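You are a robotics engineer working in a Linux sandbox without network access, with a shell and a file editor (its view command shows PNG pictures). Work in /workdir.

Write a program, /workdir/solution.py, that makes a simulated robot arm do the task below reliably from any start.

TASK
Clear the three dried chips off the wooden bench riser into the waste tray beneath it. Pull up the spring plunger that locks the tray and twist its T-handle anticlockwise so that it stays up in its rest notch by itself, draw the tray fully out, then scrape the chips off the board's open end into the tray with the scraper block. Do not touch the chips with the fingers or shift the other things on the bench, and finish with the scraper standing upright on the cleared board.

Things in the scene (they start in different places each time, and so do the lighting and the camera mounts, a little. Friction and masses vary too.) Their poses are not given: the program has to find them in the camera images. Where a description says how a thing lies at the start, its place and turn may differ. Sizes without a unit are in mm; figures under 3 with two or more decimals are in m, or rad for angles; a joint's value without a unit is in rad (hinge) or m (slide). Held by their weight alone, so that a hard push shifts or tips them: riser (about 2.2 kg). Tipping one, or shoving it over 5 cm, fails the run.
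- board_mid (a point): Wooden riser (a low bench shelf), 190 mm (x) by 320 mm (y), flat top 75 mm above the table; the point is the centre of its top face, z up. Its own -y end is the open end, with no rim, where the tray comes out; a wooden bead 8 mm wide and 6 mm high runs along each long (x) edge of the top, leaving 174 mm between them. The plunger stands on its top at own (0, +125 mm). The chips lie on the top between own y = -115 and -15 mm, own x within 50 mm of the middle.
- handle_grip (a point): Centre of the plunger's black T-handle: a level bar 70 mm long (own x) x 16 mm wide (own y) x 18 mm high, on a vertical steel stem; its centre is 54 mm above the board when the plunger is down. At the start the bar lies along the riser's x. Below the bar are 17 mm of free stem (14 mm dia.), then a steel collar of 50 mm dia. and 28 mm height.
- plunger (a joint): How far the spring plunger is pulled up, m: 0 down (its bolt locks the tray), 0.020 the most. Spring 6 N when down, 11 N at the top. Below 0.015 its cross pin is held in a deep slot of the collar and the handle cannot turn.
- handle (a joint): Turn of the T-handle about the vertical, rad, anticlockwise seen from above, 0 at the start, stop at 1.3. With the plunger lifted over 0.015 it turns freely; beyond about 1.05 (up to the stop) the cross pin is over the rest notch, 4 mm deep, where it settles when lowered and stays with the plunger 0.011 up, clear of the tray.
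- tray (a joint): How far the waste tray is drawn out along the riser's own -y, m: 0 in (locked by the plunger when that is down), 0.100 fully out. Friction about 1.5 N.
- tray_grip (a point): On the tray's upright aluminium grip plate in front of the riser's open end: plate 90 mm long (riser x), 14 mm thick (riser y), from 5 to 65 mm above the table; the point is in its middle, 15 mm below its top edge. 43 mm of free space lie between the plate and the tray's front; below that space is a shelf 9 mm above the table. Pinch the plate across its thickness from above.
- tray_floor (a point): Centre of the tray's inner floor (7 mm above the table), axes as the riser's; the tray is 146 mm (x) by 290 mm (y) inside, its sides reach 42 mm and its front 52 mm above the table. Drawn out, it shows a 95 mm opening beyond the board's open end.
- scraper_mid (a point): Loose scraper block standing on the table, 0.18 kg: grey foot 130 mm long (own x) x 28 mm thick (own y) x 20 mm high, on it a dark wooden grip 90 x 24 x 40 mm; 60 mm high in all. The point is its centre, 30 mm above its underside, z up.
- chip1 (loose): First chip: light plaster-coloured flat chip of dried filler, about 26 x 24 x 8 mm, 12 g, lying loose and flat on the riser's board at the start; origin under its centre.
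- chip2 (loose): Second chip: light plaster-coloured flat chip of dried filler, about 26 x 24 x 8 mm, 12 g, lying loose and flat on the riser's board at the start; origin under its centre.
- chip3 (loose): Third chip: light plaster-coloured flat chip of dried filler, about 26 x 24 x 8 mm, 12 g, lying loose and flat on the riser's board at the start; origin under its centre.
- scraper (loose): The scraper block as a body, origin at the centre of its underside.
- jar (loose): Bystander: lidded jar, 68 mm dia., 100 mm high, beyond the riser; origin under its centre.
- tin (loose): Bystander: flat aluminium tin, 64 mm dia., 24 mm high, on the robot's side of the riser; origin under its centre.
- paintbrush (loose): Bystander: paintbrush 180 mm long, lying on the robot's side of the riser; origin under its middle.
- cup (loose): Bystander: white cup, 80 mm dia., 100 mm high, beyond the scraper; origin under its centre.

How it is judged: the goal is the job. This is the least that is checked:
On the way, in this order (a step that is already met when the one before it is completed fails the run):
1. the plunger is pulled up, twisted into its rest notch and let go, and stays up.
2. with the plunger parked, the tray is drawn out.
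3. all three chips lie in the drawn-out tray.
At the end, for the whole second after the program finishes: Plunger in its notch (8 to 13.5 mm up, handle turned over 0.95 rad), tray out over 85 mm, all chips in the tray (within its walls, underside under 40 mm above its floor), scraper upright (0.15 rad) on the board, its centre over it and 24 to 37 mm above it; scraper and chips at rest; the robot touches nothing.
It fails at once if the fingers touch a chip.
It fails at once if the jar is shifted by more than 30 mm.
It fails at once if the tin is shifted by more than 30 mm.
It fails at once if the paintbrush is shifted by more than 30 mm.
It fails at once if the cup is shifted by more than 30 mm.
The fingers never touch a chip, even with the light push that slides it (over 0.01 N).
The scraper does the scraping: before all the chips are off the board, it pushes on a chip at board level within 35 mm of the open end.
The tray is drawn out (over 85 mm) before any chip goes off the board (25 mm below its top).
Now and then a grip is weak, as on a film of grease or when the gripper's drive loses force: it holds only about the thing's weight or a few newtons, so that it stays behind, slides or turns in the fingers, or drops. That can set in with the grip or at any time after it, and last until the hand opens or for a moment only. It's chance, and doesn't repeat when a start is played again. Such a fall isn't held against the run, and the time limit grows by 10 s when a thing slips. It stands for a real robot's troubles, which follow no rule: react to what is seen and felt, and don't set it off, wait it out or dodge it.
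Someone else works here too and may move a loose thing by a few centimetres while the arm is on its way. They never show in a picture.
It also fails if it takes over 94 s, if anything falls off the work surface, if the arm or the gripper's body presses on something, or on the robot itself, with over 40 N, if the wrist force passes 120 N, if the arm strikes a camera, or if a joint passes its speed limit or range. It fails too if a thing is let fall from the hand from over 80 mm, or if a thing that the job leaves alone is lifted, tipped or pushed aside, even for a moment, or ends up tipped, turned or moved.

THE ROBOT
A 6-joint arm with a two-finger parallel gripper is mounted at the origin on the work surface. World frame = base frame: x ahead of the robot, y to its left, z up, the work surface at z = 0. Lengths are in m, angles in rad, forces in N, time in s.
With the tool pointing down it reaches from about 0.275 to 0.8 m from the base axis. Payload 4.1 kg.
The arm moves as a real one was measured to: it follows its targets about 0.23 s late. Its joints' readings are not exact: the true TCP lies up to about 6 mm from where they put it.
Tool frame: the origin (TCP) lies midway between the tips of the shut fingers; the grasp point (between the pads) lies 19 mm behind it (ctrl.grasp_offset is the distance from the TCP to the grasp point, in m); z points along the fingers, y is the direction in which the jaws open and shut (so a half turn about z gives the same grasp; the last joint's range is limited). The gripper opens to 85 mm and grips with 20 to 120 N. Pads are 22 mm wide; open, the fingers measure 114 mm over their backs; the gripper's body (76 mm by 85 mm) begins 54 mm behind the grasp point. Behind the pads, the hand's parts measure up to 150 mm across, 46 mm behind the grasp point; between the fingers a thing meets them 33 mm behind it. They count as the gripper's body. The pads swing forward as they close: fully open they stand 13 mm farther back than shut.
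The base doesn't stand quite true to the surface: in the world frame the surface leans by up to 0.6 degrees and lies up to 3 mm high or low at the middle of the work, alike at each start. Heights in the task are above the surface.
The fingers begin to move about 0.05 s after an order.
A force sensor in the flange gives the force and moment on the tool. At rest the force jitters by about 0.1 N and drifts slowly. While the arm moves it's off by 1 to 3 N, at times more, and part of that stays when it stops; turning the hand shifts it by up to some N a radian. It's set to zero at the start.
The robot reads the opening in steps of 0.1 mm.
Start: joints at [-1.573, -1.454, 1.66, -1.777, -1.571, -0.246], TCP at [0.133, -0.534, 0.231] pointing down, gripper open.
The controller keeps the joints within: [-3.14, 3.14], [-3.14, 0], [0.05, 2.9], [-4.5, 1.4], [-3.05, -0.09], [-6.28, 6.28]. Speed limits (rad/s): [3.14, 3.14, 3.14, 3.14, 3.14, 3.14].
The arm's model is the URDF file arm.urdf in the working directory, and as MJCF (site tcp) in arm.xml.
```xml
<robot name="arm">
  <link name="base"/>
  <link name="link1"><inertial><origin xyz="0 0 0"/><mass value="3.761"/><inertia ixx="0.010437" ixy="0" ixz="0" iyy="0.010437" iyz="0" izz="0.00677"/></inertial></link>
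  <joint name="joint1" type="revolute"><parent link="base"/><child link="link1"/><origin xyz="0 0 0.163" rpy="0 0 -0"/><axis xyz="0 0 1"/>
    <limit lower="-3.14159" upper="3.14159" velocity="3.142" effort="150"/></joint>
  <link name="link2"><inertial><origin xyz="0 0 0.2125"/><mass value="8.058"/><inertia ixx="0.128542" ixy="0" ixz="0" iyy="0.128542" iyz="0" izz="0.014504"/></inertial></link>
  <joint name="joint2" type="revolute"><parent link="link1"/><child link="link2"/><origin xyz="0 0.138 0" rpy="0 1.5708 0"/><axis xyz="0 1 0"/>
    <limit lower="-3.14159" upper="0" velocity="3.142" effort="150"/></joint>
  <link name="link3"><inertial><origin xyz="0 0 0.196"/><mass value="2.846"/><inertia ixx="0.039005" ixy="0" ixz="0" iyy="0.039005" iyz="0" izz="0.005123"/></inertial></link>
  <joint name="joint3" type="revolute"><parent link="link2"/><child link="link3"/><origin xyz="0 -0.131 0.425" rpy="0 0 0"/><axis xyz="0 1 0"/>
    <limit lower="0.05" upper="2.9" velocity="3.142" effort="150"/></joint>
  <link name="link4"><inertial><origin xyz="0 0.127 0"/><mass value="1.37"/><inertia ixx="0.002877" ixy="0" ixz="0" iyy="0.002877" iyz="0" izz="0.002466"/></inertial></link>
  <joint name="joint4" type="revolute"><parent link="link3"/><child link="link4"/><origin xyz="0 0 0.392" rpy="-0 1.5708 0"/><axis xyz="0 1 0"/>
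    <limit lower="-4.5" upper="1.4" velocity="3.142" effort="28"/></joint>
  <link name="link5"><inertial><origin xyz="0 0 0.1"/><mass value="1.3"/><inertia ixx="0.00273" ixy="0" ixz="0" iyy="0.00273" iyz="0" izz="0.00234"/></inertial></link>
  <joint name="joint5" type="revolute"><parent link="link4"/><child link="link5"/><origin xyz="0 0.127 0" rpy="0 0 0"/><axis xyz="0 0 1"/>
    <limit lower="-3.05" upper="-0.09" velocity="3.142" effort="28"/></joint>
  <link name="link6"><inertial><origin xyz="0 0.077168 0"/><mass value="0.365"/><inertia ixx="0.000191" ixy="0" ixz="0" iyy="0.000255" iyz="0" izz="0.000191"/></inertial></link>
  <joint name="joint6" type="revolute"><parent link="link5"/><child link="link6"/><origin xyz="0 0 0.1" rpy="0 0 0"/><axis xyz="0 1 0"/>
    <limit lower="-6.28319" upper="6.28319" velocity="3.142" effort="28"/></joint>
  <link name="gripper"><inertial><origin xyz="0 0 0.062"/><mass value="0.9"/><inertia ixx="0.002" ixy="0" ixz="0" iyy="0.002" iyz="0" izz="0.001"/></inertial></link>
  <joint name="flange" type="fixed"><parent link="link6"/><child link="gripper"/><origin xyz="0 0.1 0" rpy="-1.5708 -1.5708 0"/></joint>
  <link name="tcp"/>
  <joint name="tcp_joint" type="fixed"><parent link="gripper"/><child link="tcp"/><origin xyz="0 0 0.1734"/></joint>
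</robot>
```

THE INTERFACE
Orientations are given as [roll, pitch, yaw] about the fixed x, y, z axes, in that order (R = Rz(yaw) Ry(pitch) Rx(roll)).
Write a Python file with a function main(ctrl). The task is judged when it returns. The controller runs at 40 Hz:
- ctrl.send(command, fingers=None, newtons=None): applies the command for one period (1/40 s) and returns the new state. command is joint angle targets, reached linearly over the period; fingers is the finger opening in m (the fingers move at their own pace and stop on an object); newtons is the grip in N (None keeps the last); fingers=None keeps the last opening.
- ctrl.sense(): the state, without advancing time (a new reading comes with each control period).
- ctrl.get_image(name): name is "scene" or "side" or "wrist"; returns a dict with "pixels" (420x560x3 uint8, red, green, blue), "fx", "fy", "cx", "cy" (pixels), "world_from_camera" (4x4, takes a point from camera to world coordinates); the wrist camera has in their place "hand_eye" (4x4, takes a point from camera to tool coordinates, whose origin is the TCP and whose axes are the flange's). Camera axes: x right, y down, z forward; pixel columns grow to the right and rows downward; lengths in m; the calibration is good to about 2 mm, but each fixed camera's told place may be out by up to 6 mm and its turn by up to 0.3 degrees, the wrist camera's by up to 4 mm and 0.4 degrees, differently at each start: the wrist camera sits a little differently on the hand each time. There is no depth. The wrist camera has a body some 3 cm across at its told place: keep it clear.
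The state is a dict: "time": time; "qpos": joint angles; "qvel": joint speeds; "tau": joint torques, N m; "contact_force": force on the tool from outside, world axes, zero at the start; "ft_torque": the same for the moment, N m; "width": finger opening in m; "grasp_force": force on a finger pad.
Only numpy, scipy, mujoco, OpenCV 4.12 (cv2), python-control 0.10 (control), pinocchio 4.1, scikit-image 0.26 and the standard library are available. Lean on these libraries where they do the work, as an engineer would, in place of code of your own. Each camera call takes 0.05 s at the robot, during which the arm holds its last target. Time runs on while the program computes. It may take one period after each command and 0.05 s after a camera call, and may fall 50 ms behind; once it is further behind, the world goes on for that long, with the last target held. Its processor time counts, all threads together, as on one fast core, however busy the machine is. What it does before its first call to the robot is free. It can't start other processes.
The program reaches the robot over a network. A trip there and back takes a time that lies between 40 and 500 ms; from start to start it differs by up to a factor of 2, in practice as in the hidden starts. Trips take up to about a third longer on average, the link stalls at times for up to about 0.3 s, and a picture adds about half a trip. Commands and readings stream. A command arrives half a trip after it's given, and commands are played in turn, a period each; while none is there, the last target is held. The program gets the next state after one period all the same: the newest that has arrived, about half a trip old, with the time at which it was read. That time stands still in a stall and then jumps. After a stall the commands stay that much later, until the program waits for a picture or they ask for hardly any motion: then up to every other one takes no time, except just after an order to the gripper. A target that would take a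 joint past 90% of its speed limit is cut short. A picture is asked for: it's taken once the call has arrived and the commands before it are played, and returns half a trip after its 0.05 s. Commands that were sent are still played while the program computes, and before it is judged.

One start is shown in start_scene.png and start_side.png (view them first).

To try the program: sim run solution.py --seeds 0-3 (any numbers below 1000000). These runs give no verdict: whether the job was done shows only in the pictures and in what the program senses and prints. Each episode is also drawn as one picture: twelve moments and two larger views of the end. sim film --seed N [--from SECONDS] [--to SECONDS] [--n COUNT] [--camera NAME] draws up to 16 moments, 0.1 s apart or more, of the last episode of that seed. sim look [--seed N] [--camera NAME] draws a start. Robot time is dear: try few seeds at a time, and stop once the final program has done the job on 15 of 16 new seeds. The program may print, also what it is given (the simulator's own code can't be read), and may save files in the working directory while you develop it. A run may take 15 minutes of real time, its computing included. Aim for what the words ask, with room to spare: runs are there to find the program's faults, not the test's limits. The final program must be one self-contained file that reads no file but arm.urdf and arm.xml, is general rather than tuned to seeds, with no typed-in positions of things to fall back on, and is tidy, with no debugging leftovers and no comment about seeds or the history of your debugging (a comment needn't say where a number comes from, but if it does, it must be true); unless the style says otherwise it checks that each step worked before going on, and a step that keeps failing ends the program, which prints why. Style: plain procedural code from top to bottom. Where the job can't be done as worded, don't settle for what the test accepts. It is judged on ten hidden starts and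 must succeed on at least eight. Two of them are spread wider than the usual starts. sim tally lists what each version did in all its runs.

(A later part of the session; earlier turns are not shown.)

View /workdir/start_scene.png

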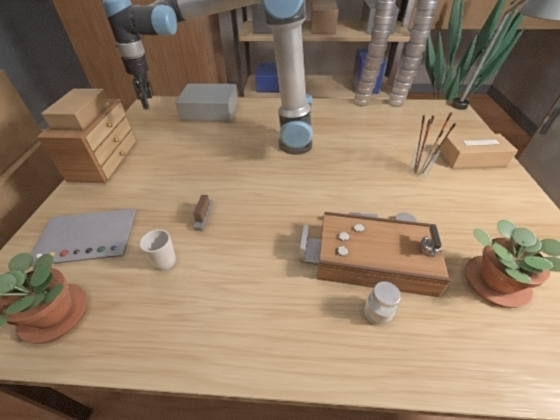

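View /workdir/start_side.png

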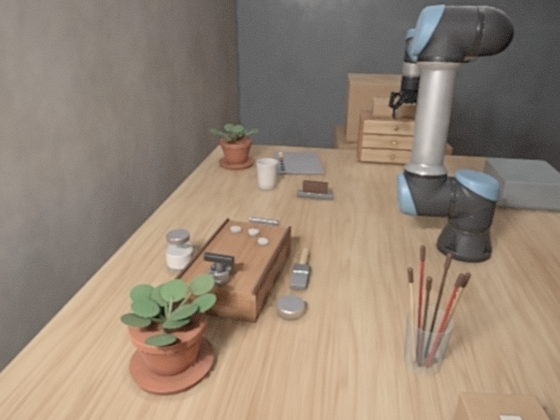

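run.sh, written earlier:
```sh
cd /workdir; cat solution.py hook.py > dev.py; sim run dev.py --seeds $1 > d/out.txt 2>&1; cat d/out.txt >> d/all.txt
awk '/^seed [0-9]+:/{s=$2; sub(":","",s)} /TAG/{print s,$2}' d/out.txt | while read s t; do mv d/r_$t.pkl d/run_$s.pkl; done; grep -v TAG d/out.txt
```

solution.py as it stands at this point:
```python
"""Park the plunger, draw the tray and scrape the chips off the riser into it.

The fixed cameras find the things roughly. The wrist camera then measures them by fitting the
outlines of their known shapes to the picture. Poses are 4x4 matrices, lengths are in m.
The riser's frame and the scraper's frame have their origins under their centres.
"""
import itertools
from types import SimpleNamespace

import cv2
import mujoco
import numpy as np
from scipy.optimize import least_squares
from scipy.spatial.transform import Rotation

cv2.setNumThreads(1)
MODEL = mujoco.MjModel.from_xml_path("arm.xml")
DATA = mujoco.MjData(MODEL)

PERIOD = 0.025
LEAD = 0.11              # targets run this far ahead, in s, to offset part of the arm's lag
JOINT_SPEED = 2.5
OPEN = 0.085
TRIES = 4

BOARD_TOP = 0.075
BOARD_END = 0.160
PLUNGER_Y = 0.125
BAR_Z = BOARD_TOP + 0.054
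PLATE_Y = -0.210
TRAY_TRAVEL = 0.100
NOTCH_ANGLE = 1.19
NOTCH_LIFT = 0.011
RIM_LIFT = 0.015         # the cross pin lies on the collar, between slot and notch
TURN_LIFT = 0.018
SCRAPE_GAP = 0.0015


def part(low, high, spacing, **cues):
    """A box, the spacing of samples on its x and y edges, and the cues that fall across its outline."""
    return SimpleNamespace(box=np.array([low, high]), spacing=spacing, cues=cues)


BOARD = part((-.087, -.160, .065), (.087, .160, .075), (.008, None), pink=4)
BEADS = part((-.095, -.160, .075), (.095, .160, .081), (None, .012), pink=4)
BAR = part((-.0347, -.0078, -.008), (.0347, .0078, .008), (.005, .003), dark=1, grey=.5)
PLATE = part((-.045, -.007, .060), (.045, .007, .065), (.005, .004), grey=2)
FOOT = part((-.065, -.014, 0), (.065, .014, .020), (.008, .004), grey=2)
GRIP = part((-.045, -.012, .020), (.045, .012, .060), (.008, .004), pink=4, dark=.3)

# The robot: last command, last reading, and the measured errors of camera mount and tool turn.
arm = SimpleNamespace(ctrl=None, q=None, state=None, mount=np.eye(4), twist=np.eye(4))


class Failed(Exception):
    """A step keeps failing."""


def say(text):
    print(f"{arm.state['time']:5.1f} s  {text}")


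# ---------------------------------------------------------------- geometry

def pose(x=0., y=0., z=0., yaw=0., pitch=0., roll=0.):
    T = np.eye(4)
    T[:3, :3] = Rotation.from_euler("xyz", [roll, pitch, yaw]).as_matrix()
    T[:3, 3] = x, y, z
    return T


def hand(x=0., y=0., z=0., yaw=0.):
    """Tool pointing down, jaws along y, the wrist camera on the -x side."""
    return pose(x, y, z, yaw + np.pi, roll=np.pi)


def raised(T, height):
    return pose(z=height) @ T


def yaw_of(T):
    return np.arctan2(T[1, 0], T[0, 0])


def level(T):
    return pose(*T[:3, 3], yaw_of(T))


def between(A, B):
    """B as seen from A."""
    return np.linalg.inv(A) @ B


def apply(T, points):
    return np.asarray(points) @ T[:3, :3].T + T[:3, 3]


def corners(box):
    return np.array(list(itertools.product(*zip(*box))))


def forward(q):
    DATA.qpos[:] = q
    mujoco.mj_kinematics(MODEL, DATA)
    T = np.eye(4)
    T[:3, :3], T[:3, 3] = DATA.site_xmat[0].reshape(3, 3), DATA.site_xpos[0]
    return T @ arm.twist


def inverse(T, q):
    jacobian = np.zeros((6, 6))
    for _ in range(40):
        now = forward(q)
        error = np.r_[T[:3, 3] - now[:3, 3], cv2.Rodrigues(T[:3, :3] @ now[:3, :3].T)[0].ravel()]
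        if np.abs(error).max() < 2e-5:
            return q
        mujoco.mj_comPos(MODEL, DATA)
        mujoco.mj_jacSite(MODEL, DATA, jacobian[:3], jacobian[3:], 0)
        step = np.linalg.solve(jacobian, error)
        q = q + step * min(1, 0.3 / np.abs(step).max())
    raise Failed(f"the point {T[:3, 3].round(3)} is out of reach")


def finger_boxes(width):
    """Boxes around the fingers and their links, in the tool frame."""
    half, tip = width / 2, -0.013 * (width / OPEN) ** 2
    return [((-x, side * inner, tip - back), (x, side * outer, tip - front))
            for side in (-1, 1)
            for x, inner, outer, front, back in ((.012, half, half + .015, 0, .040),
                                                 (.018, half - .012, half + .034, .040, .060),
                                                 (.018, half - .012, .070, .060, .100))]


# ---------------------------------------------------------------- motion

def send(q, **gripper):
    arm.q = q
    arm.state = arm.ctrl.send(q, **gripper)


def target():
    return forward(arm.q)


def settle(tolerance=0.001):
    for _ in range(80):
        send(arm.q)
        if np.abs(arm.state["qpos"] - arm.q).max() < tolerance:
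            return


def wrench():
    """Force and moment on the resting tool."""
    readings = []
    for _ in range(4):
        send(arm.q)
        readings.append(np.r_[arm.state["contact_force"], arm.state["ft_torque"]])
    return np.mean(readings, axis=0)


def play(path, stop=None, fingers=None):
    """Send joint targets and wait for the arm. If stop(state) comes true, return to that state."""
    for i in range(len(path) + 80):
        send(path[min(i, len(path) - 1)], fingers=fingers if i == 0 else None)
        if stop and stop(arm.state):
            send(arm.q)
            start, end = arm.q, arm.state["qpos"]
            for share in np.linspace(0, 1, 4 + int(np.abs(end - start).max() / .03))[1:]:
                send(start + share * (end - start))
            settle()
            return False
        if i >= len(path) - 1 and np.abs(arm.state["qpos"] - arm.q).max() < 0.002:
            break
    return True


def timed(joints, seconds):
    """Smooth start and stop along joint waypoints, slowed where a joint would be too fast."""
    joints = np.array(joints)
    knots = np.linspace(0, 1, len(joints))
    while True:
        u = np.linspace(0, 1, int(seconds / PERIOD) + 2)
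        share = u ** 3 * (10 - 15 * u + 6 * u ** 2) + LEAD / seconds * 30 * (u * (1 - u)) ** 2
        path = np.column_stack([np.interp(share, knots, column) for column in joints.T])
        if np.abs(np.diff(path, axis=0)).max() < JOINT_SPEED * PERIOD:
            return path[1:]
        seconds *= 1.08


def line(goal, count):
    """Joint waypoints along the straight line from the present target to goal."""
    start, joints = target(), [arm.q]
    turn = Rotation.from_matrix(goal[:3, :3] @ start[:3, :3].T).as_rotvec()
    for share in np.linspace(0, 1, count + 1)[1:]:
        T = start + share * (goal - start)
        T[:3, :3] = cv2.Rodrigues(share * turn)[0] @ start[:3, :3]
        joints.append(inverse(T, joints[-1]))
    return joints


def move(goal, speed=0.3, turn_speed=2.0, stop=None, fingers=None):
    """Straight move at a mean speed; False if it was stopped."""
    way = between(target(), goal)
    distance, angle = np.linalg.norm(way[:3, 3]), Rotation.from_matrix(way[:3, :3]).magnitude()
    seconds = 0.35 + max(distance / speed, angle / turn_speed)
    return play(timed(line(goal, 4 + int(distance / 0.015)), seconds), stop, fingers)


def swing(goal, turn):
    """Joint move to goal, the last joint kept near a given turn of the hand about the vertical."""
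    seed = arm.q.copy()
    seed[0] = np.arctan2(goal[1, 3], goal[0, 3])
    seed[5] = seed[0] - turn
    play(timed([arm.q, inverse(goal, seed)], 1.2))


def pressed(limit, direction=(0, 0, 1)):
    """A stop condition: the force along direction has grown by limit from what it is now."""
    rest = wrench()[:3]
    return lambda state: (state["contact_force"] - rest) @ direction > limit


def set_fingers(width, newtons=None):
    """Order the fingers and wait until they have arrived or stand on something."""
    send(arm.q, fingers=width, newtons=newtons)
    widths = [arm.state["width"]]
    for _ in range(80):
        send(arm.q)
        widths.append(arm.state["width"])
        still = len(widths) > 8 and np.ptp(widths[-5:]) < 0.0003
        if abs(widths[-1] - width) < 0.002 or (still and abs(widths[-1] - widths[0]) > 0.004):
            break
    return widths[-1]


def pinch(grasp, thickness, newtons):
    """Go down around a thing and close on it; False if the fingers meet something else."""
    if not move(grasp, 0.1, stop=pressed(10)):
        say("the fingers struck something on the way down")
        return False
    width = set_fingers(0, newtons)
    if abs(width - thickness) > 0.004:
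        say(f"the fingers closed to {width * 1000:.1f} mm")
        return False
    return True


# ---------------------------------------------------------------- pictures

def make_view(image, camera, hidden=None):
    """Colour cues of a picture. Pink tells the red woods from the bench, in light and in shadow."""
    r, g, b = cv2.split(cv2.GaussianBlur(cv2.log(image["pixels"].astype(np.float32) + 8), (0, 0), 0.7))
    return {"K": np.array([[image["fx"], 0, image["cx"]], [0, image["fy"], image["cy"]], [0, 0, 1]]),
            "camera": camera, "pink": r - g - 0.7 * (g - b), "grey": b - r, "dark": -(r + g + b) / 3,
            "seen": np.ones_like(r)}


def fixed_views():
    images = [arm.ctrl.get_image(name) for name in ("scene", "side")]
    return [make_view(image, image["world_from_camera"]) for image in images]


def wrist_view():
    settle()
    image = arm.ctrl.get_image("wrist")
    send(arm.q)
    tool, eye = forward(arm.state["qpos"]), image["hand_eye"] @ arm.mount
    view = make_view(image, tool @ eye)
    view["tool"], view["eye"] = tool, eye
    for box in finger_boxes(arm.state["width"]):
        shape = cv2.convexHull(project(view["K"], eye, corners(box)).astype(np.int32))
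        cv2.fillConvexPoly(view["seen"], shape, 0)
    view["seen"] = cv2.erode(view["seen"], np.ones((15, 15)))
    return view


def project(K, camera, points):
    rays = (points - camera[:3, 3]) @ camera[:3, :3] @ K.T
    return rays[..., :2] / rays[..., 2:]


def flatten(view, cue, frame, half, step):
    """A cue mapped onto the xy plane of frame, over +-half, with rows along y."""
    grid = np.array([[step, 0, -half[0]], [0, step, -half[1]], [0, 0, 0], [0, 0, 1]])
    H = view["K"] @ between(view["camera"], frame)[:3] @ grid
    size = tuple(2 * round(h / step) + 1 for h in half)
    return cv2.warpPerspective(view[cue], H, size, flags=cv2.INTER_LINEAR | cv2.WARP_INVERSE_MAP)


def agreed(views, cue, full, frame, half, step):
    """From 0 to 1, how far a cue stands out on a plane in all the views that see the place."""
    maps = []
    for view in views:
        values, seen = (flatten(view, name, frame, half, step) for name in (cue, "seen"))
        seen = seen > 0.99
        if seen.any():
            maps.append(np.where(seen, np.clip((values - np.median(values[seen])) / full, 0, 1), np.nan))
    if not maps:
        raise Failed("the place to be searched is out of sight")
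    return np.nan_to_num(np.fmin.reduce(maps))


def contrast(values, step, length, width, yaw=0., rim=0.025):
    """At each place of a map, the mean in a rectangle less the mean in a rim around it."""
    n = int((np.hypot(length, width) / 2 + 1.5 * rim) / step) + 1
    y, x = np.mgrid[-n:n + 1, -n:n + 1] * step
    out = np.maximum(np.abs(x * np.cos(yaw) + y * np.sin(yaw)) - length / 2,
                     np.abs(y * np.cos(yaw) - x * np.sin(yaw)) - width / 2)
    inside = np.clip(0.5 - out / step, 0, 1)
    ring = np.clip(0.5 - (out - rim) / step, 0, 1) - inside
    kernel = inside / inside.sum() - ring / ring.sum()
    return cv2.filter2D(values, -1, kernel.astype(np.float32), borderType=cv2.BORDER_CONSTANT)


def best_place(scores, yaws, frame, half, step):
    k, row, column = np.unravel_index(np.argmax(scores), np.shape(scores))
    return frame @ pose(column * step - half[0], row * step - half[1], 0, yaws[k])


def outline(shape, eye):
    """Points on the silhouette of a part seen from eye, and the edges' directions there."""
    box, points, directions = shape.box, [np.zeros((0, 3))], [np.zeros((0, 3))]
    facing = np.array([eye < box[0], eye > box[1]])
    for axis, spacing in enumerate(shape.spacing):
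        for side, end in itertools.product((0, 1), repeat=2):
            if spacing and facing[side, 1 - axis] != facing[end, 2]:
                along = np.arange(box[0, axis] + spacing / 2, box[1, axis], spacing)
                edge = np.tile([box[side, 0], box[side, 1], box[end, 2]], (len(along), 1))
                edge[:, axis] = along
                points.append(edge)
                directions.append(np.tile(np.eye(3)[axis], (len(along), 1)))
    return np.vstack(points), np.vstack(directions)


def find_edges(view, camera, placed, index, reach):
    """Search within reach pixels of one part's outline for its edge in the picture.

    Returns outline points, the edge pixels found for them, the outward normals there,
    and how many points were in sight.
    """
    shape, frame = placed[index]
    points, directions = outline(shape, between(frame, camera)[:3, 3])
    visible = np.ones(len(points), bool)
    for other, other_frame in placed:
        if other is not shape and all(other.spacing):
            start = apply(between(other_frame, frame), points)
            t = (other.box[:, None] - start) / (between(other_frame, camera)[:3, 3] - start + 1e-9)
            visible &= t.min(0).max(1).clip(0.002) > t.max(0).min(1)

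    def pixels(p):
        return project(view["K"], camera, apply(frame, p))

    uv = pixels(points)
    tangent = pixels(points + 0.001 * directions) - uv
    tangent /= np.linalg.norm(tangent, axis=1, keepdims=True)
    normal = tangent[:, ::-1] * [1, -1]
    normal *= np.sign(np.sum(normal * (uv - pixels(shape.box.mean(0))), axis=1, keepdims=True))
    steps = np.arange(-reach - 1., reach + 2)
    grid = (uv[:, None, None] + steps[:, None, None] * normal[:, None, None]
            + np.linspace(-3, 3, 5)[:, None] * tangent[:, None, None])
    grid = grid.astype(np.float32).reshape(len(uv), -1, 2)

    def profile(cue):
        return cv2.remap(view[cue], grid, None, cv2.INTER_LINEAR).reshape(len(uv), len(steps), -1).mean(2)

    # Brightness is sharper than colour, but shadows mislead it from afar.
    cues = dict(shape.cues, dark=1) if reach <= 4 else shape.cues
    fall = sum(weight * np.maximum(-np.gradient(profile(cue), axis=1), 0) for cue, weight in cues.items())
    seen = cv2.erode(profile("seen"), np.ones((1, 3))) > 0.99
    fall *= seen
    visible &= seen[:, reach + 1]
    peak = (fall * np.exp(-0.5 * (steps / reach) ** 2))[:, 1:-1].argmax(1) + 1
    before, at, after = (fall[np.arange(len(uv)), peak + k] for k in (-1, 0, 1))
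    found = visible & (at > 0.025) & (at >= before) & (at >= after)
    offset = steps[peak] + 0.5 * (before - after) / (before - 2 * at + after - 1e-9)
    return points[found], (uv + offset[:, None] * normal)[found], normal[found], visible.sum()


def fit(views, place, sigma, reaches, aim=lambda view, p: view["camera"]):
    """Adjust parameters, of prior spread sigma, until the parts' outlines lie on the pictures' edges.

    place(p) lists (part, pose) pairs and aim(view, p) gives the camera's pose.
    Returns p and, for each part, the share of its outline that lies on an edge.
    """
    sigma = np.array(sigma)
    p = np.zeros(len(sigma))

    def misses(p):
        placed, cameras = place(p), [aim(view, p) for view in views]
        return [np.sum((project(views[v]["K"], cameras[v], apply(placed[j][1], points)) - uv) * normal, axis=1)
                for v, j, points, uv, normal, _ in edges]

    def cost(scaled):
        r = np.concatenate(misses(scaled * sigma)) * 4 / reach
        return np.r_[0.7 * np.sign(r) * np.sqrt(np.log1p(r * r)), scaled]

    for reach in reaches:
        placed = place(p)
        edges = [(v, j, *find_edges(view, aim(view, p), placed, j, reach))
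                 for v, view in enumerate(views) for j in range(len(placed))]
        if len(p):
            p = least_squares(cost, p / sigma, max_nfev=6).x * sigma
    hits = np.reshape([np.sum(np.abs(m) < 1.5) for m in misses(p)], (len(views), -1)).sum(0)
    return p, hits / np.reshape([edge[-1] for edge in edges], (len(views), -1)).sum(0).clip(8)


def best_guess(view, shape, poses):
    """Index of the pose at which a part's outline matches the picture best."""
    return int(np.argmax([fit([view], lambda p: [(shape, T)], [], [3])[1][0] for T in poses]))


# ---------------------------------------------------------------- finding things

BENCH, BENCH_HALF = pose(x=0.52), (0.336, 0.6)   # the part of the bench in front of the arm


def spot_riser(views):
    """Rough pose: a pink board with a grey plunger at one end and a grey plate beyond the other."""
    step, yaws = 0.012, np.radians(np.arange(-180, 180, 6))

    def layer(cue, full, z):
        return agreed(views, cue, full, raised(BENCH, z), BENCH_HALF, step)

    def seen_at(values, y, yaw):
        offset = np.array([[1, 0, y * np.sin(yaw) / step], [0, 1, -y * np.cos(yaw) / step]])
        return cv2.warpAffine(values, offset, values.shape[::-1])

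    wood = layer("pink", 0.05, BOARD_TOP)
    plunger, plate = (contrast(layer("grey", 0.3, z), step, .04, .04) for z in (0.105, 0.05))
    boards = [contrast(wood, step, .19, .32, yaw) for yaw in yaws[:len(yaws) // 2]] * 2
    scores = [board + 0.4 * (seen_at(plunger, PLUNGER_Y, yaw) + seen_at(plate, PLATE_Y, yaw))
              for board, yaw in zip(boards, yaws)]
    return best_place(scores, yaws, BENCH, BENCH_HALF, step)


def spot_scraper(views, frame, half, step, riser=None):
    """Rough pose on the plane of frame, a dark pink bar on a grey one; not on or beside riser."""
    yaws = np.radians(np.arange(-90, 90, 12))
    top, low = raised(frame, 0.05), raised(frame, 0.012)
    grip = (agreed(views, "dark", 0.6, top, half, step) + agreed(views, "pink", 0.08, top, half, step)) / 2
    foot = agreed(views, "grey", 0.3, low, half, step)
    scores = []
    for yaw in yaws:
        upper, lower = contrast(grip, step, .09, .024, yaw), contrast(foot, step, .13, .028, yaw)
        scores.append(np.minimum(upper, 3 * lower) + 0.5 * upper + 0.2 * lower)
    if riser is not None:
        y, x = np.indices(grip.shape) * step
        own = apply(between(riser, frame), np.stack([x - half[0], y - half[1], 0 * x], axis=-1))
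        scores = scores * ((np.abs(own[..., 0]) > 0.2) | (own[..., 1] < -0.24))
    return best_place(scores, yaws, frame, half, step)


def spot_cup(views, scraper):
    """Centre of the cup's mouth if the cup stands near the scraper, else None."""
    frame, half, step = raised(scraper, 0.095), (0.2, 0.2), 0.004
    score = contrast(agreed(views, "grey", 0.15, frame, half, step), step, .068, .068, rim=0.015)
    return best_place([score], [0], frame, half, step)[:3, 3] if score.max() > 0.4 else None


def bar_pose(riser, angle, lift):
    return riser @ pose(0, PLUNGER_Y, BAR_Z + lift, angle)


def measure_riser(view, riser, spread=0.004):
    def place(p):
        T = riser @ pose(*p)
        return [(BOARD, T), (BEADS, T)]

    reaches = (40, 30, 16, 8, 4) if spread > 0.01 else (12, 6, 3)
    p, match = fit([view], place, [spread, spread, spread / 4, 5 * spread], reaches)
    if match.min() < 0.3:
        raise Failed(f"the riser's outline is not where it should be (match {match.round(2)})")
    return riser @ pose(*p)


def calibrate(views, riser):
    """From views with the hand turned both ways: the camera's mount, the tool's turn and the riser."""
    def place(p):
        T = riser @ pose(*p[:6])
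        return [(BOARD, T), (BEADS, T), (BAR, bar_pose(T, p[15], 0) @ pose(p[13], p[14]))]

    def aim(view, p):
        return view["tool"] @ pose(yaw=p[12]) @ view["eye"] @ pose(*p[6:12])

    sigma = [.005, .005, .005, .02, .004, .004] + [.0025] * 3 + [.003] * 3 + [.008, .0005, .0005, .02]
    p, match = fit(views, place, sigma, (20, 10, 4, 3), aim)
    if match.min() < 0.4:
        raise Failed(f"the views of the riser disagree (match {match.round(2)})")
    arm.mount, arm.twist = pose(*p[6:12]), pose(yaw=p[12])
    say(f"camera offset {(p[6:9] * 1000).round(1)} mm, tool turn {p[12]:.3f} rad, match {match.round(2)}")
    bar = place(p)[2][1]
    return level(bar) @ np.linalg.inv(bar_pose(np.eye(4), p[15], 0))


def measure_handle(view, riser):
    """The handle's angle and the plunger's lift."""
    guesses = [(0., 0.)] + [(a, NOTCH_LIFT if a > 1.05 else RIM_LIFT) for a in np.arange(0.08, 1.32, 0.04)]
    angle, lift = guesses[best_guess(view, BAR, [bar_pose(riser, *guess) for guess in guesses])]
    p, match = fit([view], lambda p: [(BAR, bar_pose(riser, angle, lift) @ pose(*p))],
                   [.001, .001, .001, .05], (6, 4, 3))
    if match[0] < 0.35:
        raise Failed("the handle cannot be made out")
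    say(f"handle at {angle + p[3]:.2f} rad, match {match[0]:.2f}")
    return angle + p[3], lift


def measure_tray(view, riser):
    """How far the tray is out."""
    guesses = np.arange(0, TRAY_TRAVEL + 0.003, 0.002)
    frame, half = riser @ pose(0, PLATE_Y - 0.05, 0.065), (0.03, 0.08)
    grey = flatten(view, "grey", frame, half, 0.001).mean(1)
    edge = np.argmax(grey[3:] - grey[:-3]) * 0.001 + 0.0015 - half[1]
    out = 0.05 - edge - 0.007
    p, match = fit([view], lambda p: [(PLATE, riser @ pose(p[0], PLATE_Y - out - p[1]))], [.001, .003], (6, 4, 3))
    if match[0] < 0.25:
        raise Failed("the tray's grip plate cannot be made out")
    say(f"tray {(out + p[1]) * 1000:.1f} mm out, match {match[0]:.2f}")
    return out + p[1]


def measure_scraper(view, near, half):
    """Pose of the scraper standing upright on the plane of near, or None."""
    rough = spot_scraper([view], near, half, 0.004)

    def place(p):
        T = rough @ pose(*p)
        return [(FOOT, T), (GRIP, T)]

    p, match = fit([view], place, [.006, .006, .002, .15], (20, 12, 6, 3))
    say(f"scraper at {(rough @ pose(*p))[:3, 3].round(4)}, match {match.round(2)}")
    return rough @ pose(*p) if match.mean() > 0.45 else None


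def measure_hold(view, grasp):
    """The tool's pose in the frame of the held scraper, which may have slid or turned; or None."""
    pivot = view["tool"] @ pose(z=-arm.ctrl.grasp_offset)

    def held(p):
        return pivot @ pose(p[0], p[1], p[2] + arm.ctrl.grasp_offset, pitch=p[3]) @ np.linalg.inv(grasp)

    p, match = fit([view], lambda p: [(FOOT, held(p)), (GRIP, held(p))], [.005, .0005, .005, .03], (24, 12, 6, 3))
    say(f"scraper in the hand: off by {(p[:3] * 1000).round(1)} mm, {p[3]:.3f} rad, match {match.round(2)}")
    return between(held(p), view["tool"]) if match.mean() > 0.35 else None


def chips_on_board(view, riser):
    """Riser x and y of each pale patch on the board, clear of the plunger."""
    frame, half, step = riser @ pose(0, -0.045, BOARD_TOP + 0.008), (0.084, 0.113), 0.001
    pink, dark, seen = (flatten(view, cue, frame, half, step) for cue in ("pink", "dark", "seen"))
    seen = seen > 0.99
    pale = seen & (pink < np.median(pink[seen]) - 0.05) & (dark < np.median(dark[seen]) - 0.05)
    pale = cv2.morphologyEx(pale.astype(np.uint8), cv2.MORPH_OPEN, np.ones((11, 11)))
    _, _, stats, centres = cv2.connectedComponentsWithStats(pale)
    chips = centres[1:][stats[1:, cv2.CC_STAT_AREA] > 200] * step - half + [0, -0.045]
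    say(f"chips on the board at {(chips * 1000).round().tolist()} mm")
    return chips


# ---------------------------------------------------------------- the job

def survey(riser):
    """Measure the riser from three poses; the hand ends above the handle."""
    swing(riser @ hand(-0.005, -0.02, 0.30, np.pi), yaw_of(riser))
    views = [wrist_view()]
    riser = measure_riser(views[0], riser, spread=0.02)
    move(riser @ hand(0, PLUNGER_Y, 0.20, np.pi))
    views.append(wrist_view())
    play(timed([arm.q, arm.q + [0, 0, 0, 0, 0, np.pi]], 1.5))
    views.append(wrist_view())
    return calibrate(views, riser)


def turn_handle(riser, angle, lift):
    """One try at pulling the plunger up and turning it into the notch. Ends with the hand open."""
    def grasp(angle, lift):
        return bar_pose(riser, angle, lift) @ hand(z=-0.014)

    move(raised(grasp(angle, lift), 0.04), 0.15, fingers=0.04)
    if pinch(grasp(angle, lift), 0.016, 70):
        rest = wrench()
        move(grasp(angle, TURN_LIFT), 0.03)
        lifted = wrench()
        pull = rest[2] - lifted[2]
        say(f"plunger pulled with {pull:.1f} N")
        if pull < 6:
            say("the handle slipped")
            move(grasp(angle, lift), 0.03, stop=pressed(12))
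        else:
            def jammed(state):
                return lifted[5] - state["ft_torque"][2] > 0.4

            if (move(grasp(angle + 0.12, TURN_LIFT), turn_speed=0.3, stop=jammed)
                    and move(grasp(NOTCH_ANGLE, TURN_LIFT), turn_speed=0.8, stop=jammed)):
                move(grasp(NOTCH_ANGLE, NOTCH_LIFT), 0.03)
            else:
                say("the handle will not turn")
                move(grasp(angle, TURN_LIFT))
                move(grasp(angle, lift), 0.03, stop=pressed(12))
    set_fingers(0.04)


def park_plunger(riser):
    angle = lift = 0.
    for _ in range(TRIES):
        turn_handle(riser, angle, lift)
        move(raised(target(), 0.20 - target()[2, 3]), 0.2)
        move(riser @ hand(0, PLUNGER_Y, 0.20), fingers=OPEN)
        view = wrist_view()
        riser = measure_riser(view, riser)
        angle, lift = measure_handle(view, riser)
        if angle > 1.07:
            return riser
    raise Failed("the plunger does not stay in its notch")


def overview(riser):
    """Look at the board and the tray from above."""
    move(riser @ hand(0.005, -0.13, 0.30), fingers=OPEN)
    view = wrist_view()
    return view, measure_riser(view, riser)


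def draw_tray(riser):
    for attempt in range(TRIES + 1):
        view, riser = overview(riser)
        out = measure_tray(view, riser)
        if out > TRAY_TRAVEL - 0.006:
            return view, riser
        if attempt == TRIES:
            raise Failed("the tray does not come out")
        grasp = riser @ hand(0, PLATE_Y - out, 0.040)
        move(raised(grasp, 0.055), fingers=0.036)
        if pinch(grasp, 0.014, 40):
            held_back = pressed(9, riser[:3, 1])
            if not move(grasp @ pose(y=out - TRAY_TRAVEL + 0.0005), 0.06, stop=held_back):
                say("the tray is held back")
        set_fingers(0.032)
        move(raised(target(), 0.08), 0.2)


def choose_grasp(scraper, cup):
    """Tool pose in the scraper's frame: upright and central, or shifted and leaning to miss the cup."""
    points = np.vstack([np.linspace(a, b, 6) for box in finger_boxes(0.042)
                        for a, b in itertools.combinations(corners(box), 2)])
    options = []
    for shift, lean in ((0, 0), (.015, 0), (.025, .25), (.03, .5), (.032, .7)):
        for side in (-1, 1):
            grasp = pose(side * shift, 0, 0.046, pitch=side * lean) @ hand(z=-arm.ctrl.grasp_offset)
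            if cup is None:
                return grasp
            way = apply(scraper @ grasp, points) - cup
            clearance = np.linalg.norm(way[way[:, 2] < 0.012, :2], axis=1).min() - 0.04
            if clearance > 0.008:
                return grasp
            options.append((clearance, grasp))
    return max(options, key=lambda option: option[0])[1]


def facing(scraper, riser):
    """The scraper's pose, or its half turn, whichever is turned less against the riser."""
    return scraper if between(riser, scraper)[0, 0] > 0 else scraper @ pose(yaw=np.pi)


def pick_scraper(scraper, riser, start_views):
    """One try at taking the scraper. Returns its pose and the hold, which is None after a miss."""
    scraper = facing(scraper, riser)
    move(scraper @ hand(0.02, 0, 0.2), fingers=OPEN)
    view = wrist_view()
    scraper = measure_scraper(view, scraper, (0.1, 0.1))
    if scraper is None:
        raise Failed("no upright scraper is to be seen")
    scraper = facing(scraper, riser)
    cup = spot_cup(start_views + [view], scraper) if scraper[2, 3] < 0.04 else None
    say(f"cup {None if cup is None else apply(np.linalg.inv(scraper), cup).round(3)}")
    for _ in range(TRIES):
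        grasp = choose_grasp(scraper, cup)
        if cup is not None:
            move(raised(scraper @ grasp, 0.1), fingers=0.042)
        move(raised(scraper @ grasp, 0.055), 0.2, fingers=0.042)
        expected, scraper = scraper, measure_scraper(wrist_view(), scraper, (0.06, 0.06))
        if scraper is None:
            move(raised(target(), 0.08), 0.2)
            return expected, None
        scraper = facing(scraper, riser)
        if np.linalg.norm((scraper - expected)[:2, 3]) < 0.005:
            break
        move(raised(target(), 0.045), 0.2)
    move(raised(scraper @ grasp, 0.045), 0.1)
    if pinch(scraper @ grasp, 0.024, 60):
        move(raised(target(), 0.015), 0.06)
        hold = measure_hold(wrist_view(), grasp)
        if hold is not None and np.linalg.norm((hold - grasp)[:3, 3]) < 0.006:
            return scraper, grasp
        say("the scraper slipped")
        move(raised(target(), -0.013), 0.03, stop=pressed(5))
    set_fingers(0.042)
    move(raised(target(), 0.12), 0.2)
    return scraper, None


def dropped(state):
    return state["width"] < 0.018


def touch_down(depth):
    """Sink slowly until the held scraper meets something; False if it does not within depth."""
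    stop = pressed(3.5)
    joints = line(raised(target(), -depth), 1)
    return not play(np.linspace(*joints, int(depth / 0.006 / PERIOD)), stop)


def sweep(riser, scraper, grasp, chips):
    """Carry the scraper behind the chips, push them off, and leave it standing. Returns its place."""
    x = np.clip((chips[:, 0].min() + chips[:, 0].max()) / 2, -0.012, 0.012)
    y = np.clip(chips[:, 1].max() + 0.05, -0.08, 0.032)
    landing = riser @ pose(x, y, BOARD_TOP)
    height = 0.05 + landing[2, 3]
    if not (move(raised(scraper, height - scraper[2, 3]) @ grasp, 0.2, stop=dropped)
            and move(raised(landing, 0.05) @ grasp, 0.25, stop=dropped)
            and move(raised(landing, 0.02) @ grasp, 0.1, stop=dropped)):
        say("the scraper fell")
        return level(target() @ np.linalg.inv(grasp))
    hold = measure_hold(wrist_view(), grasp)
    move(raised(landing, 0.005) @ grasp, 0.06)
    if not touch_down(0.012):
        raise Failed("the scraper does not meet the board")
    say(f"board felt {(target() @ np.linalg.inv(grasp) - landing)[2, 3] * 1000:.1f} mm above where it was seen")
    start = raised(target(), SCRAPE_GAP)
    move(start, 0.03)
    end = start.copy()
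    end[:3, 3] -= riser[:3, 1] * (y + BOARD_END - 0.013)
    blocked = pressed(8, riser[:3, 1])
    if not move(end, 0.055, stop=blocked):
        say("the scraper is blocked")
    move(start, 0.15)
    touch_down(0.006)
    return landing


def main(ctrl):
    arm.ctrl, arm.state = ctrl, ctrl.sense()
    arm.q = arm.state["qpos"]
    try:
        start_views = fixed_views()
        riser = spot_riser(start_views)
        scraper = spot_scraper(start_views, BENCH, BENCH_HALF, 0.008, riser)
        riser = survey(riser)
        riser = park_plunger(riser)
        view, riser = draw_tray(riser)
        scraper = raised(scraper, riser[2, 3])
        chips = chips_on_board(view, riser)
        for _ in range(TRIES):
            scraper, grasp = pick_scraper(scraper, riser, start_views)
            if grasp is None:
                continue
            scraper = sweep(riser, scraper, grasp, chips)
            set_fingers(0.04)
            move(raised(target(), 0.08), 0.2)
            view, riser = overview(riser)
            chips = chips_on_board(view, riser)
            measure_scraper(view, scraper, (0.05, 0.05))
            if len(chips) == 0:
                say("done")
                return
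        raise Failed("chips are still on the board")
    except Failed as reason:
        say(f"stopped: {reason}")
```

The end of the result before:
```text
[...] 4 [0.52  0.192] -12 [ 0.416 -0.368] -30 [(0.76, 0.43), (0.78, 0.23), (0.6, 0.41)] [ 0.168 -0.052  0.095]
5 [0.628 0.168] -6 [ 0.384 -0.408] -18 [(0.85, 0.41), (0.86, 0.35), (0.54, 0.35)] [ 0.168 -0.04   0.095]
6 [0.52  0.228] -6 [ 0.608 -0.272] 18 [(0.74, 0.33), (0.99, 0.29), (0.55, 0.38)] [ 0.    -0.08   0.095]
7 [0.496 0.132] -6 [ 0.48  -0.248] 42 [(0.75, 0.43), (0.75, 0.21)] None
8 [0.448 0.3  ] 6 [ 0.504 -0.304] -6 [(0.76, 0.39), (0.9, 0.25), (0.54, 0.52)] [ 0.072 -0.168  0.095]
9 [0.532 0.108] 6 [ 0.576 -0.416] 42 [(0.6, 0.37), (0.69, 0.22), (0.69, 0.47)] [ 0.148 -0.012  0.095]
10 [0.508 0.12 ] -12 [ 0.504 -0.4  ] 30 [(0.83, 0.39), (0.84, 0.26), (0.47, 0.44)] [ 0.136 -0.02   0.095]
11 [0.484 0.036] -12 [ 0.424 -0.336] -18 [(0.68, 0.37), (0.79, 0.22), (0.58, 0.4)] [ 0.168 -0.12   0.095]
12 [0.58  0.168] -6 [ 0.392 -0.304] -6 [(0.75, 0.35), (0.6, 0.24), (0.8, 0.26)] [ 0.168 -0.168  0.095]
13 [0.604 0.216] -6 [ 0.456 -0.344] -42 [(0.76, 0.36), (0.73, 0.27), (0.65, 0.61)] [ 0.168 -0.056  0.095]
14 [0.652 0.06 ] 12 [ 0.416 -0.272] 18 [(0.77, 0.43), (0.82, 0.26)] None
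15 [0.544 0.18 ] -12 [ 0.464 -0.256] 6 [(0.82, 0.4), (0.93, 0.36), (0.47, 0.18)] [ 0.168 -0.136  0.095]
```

```bash
cd /workdir; python - <<'E'
s=open('solution.py').read()
s=s.replace("""    score = contrast(agreed(views, "grey", 0.15, frame, half, step), step, .068, .068, rim=0.015)
""","""    score = contrast(agreed(views, "grey", 0.15, frame, half, step), step, .068, .068, rim=0.015)
    score *= np.hypot(*(np.indices(score.shape) * step - half[0])) < 0.14
""")
open('solution.py','w').write(s)
E
bash run.sh 0
```

```text
seed 0: ran (58.94 s, 0.42 s of it while the program computed)
  peaks (forces smoothed over 0.04 s; joint_speed as a share of its limit): {'wrist_N': 19.4, 'joint_speed': 0.77}
  printed:
      7.4 s  camera offset [ 0.3 -1.8  2.4] mm, tool turn 0.001 rad, match [0.94 0.66 0.62]
     11.4 s  plunger pulled with 14.8 N
     18.7 s  handle at 1.20 rad, match 0.68
     20.7 s  tray -1.1 mm out, match 0.57
     26.5 s  the tray is held back
     30.1 s  tray 99.7 mm out, match 0.52
     30.1 s  chips on the board at [[3.0, -101.0], [49.0, -60.0], [-45.0, -28.0]] mm
     32.5 s  scraper at [ 0.5225 -0.3742 -0.0023], match [0.68 0.65]
     32.5 s  cup None
     34.2 s  scraper at [ 0.5234 -0.374  -0.0025], match [1.   0.96]
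     37.8 s  scraper in the hand: off by [ 0.2  0.4 -2.1] mm, -0.039 rad, match [0.85 1.  ]
     43.1 s  scraper in the hand: off by [ 0.1  0.4 -1.8] mm, 0.005 rad, match [0.92 1.  ]
     45.8 s  board felt 0.4 mm above where it was seen
     55.9 s  chips on the board at [[-55.0, 22.0]] mm
     55.9 s  scraper at [0.5446 0.1554 0.0712], match [0.41 0.32]
     57.5 s  scraper at [0.5412 0.1454 0.0699], match [0.3  0.29]
     57.5 s  stopped: no upright scraper is to be seen
seed 0 drawn, picture: /workdir/pics/film_26_0.png
1 run
```

View /workdir/pics/film_26_0.png

```bash
cd /workdir; python -c "import matplotlib; print('mpl')"; cat > rv.py <<'E'
import sys,pickle,numpy as np,cv2
from solution import *
np.set_printoptions(precision=2,suppress=True,linewidth=200)
def load(s): return pickle.load(open(f'd/run_{s}.pkl','rb'))
def views(L):
    out=[]
    for n,i,im,mount,twist in L['images']:
        if n!='wrist': out.append(make_view(im,im['world_from_camera'])); out[-1]['pixels']=im['pixels']; continue
        st=L['states'][i][2]
        class C:
            grasp_offset=.0187
            def get_image(s,n): return im
            def send(s,q,**k): return st
        arm.ctrl=C(); arm.q=st['qpos']; arm.state=st; arm.mount=mount; arm.twist=twist
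        v=wrist_view(); v['pixels']=im['pixels']; v['t']=st['time']; out.append(v)
    return out
if __name__=='__main__':
    L=load(sys.argv[1])
    if len(sys.argv)>2:
        k=int(sys.argv[4]) if len(sys.argv)>4 else 4
        for q,kw,s in L['states'][::k]:
            if float(sys.argv[2])<s['time']<float(sys.argv[3]):
                a,b=forward(q),forward(s['qpos']); print('%.2f'%s['time'],'cmd z %.1f'%(a[2,3]*1000),b[:3,3]*1000,'yaw %.2f'%yaw_of(b),'F',s['contact_force'],'M',s['ft_torque'],'w %.1f g %.0f'%(s['width']*1000,s['grasp_force']))
    else:
        V=views(L)[2:]; ims=[cv2.putText(v['pixels'].copy(),'%d: %.1f'%(i+2,v.get('t',0)),(5,20),0,.7,(255,255,0),2) for i,v in enumerate(V)]
        ims=[cv2.resize(i,None,fx=.8,fy=.8,interpolation=cv2.INTER_AREA) for i in ims]
        ims+=[ims[0]*0]*(-len(ims)%4)
        cv2.imwrite('m.png',np.vstack([np.hstack(ims[i:i+4]) for i in range(0,len(ims),4)])[...,::-1])
E
python rv.py 0; python rv.py 0 8.5 17; echo; python rv.py 0 22.5 28; echo;  python rv.py 0 35 37.5; echo; python rv.py 0 43.5 54
```

View /workdir/m.png

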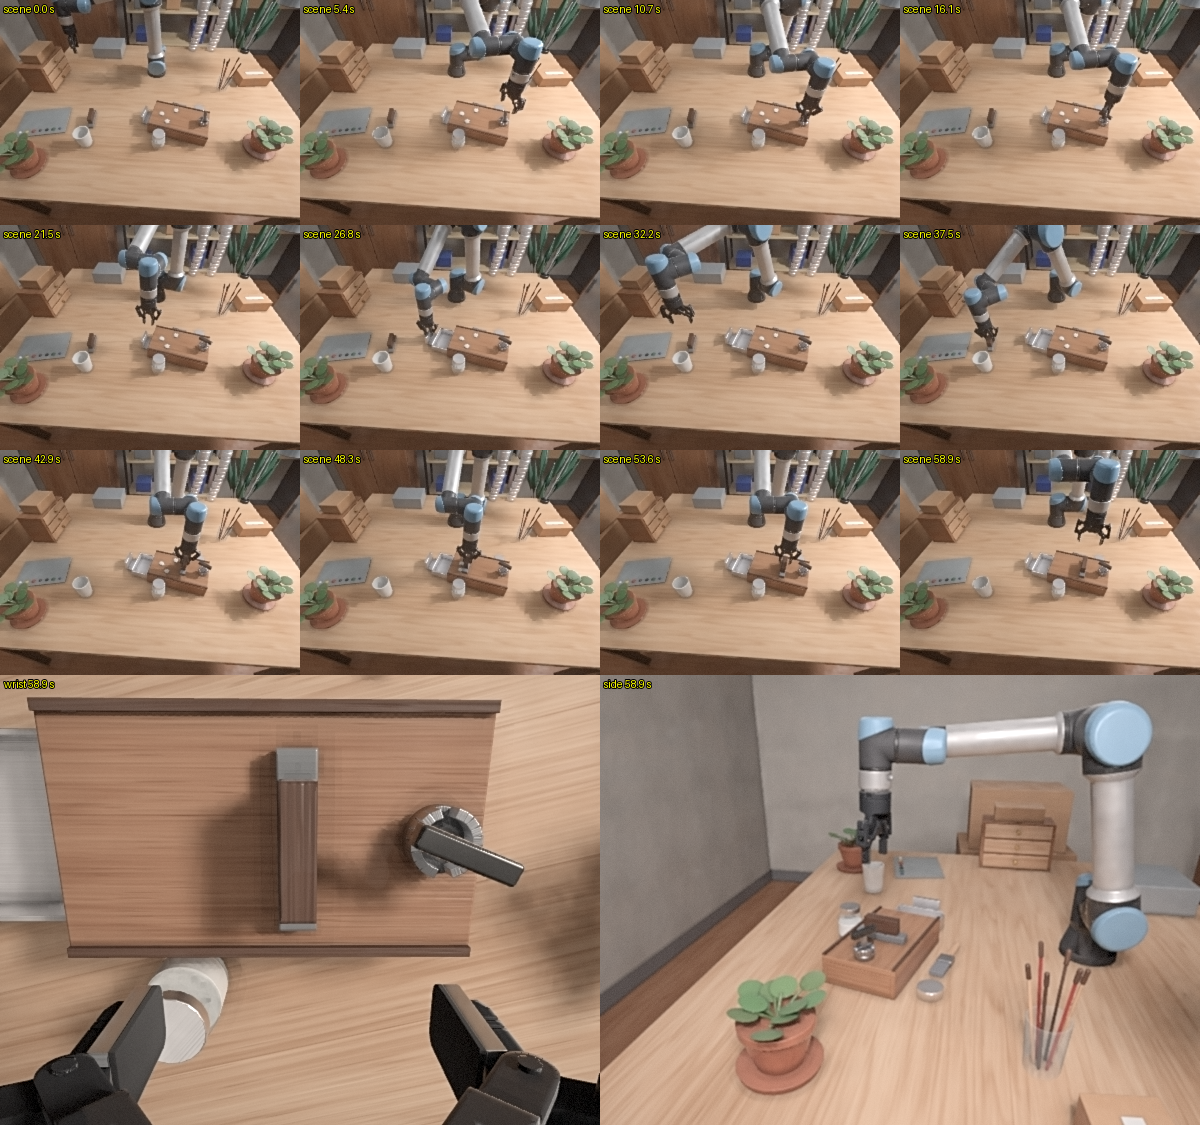

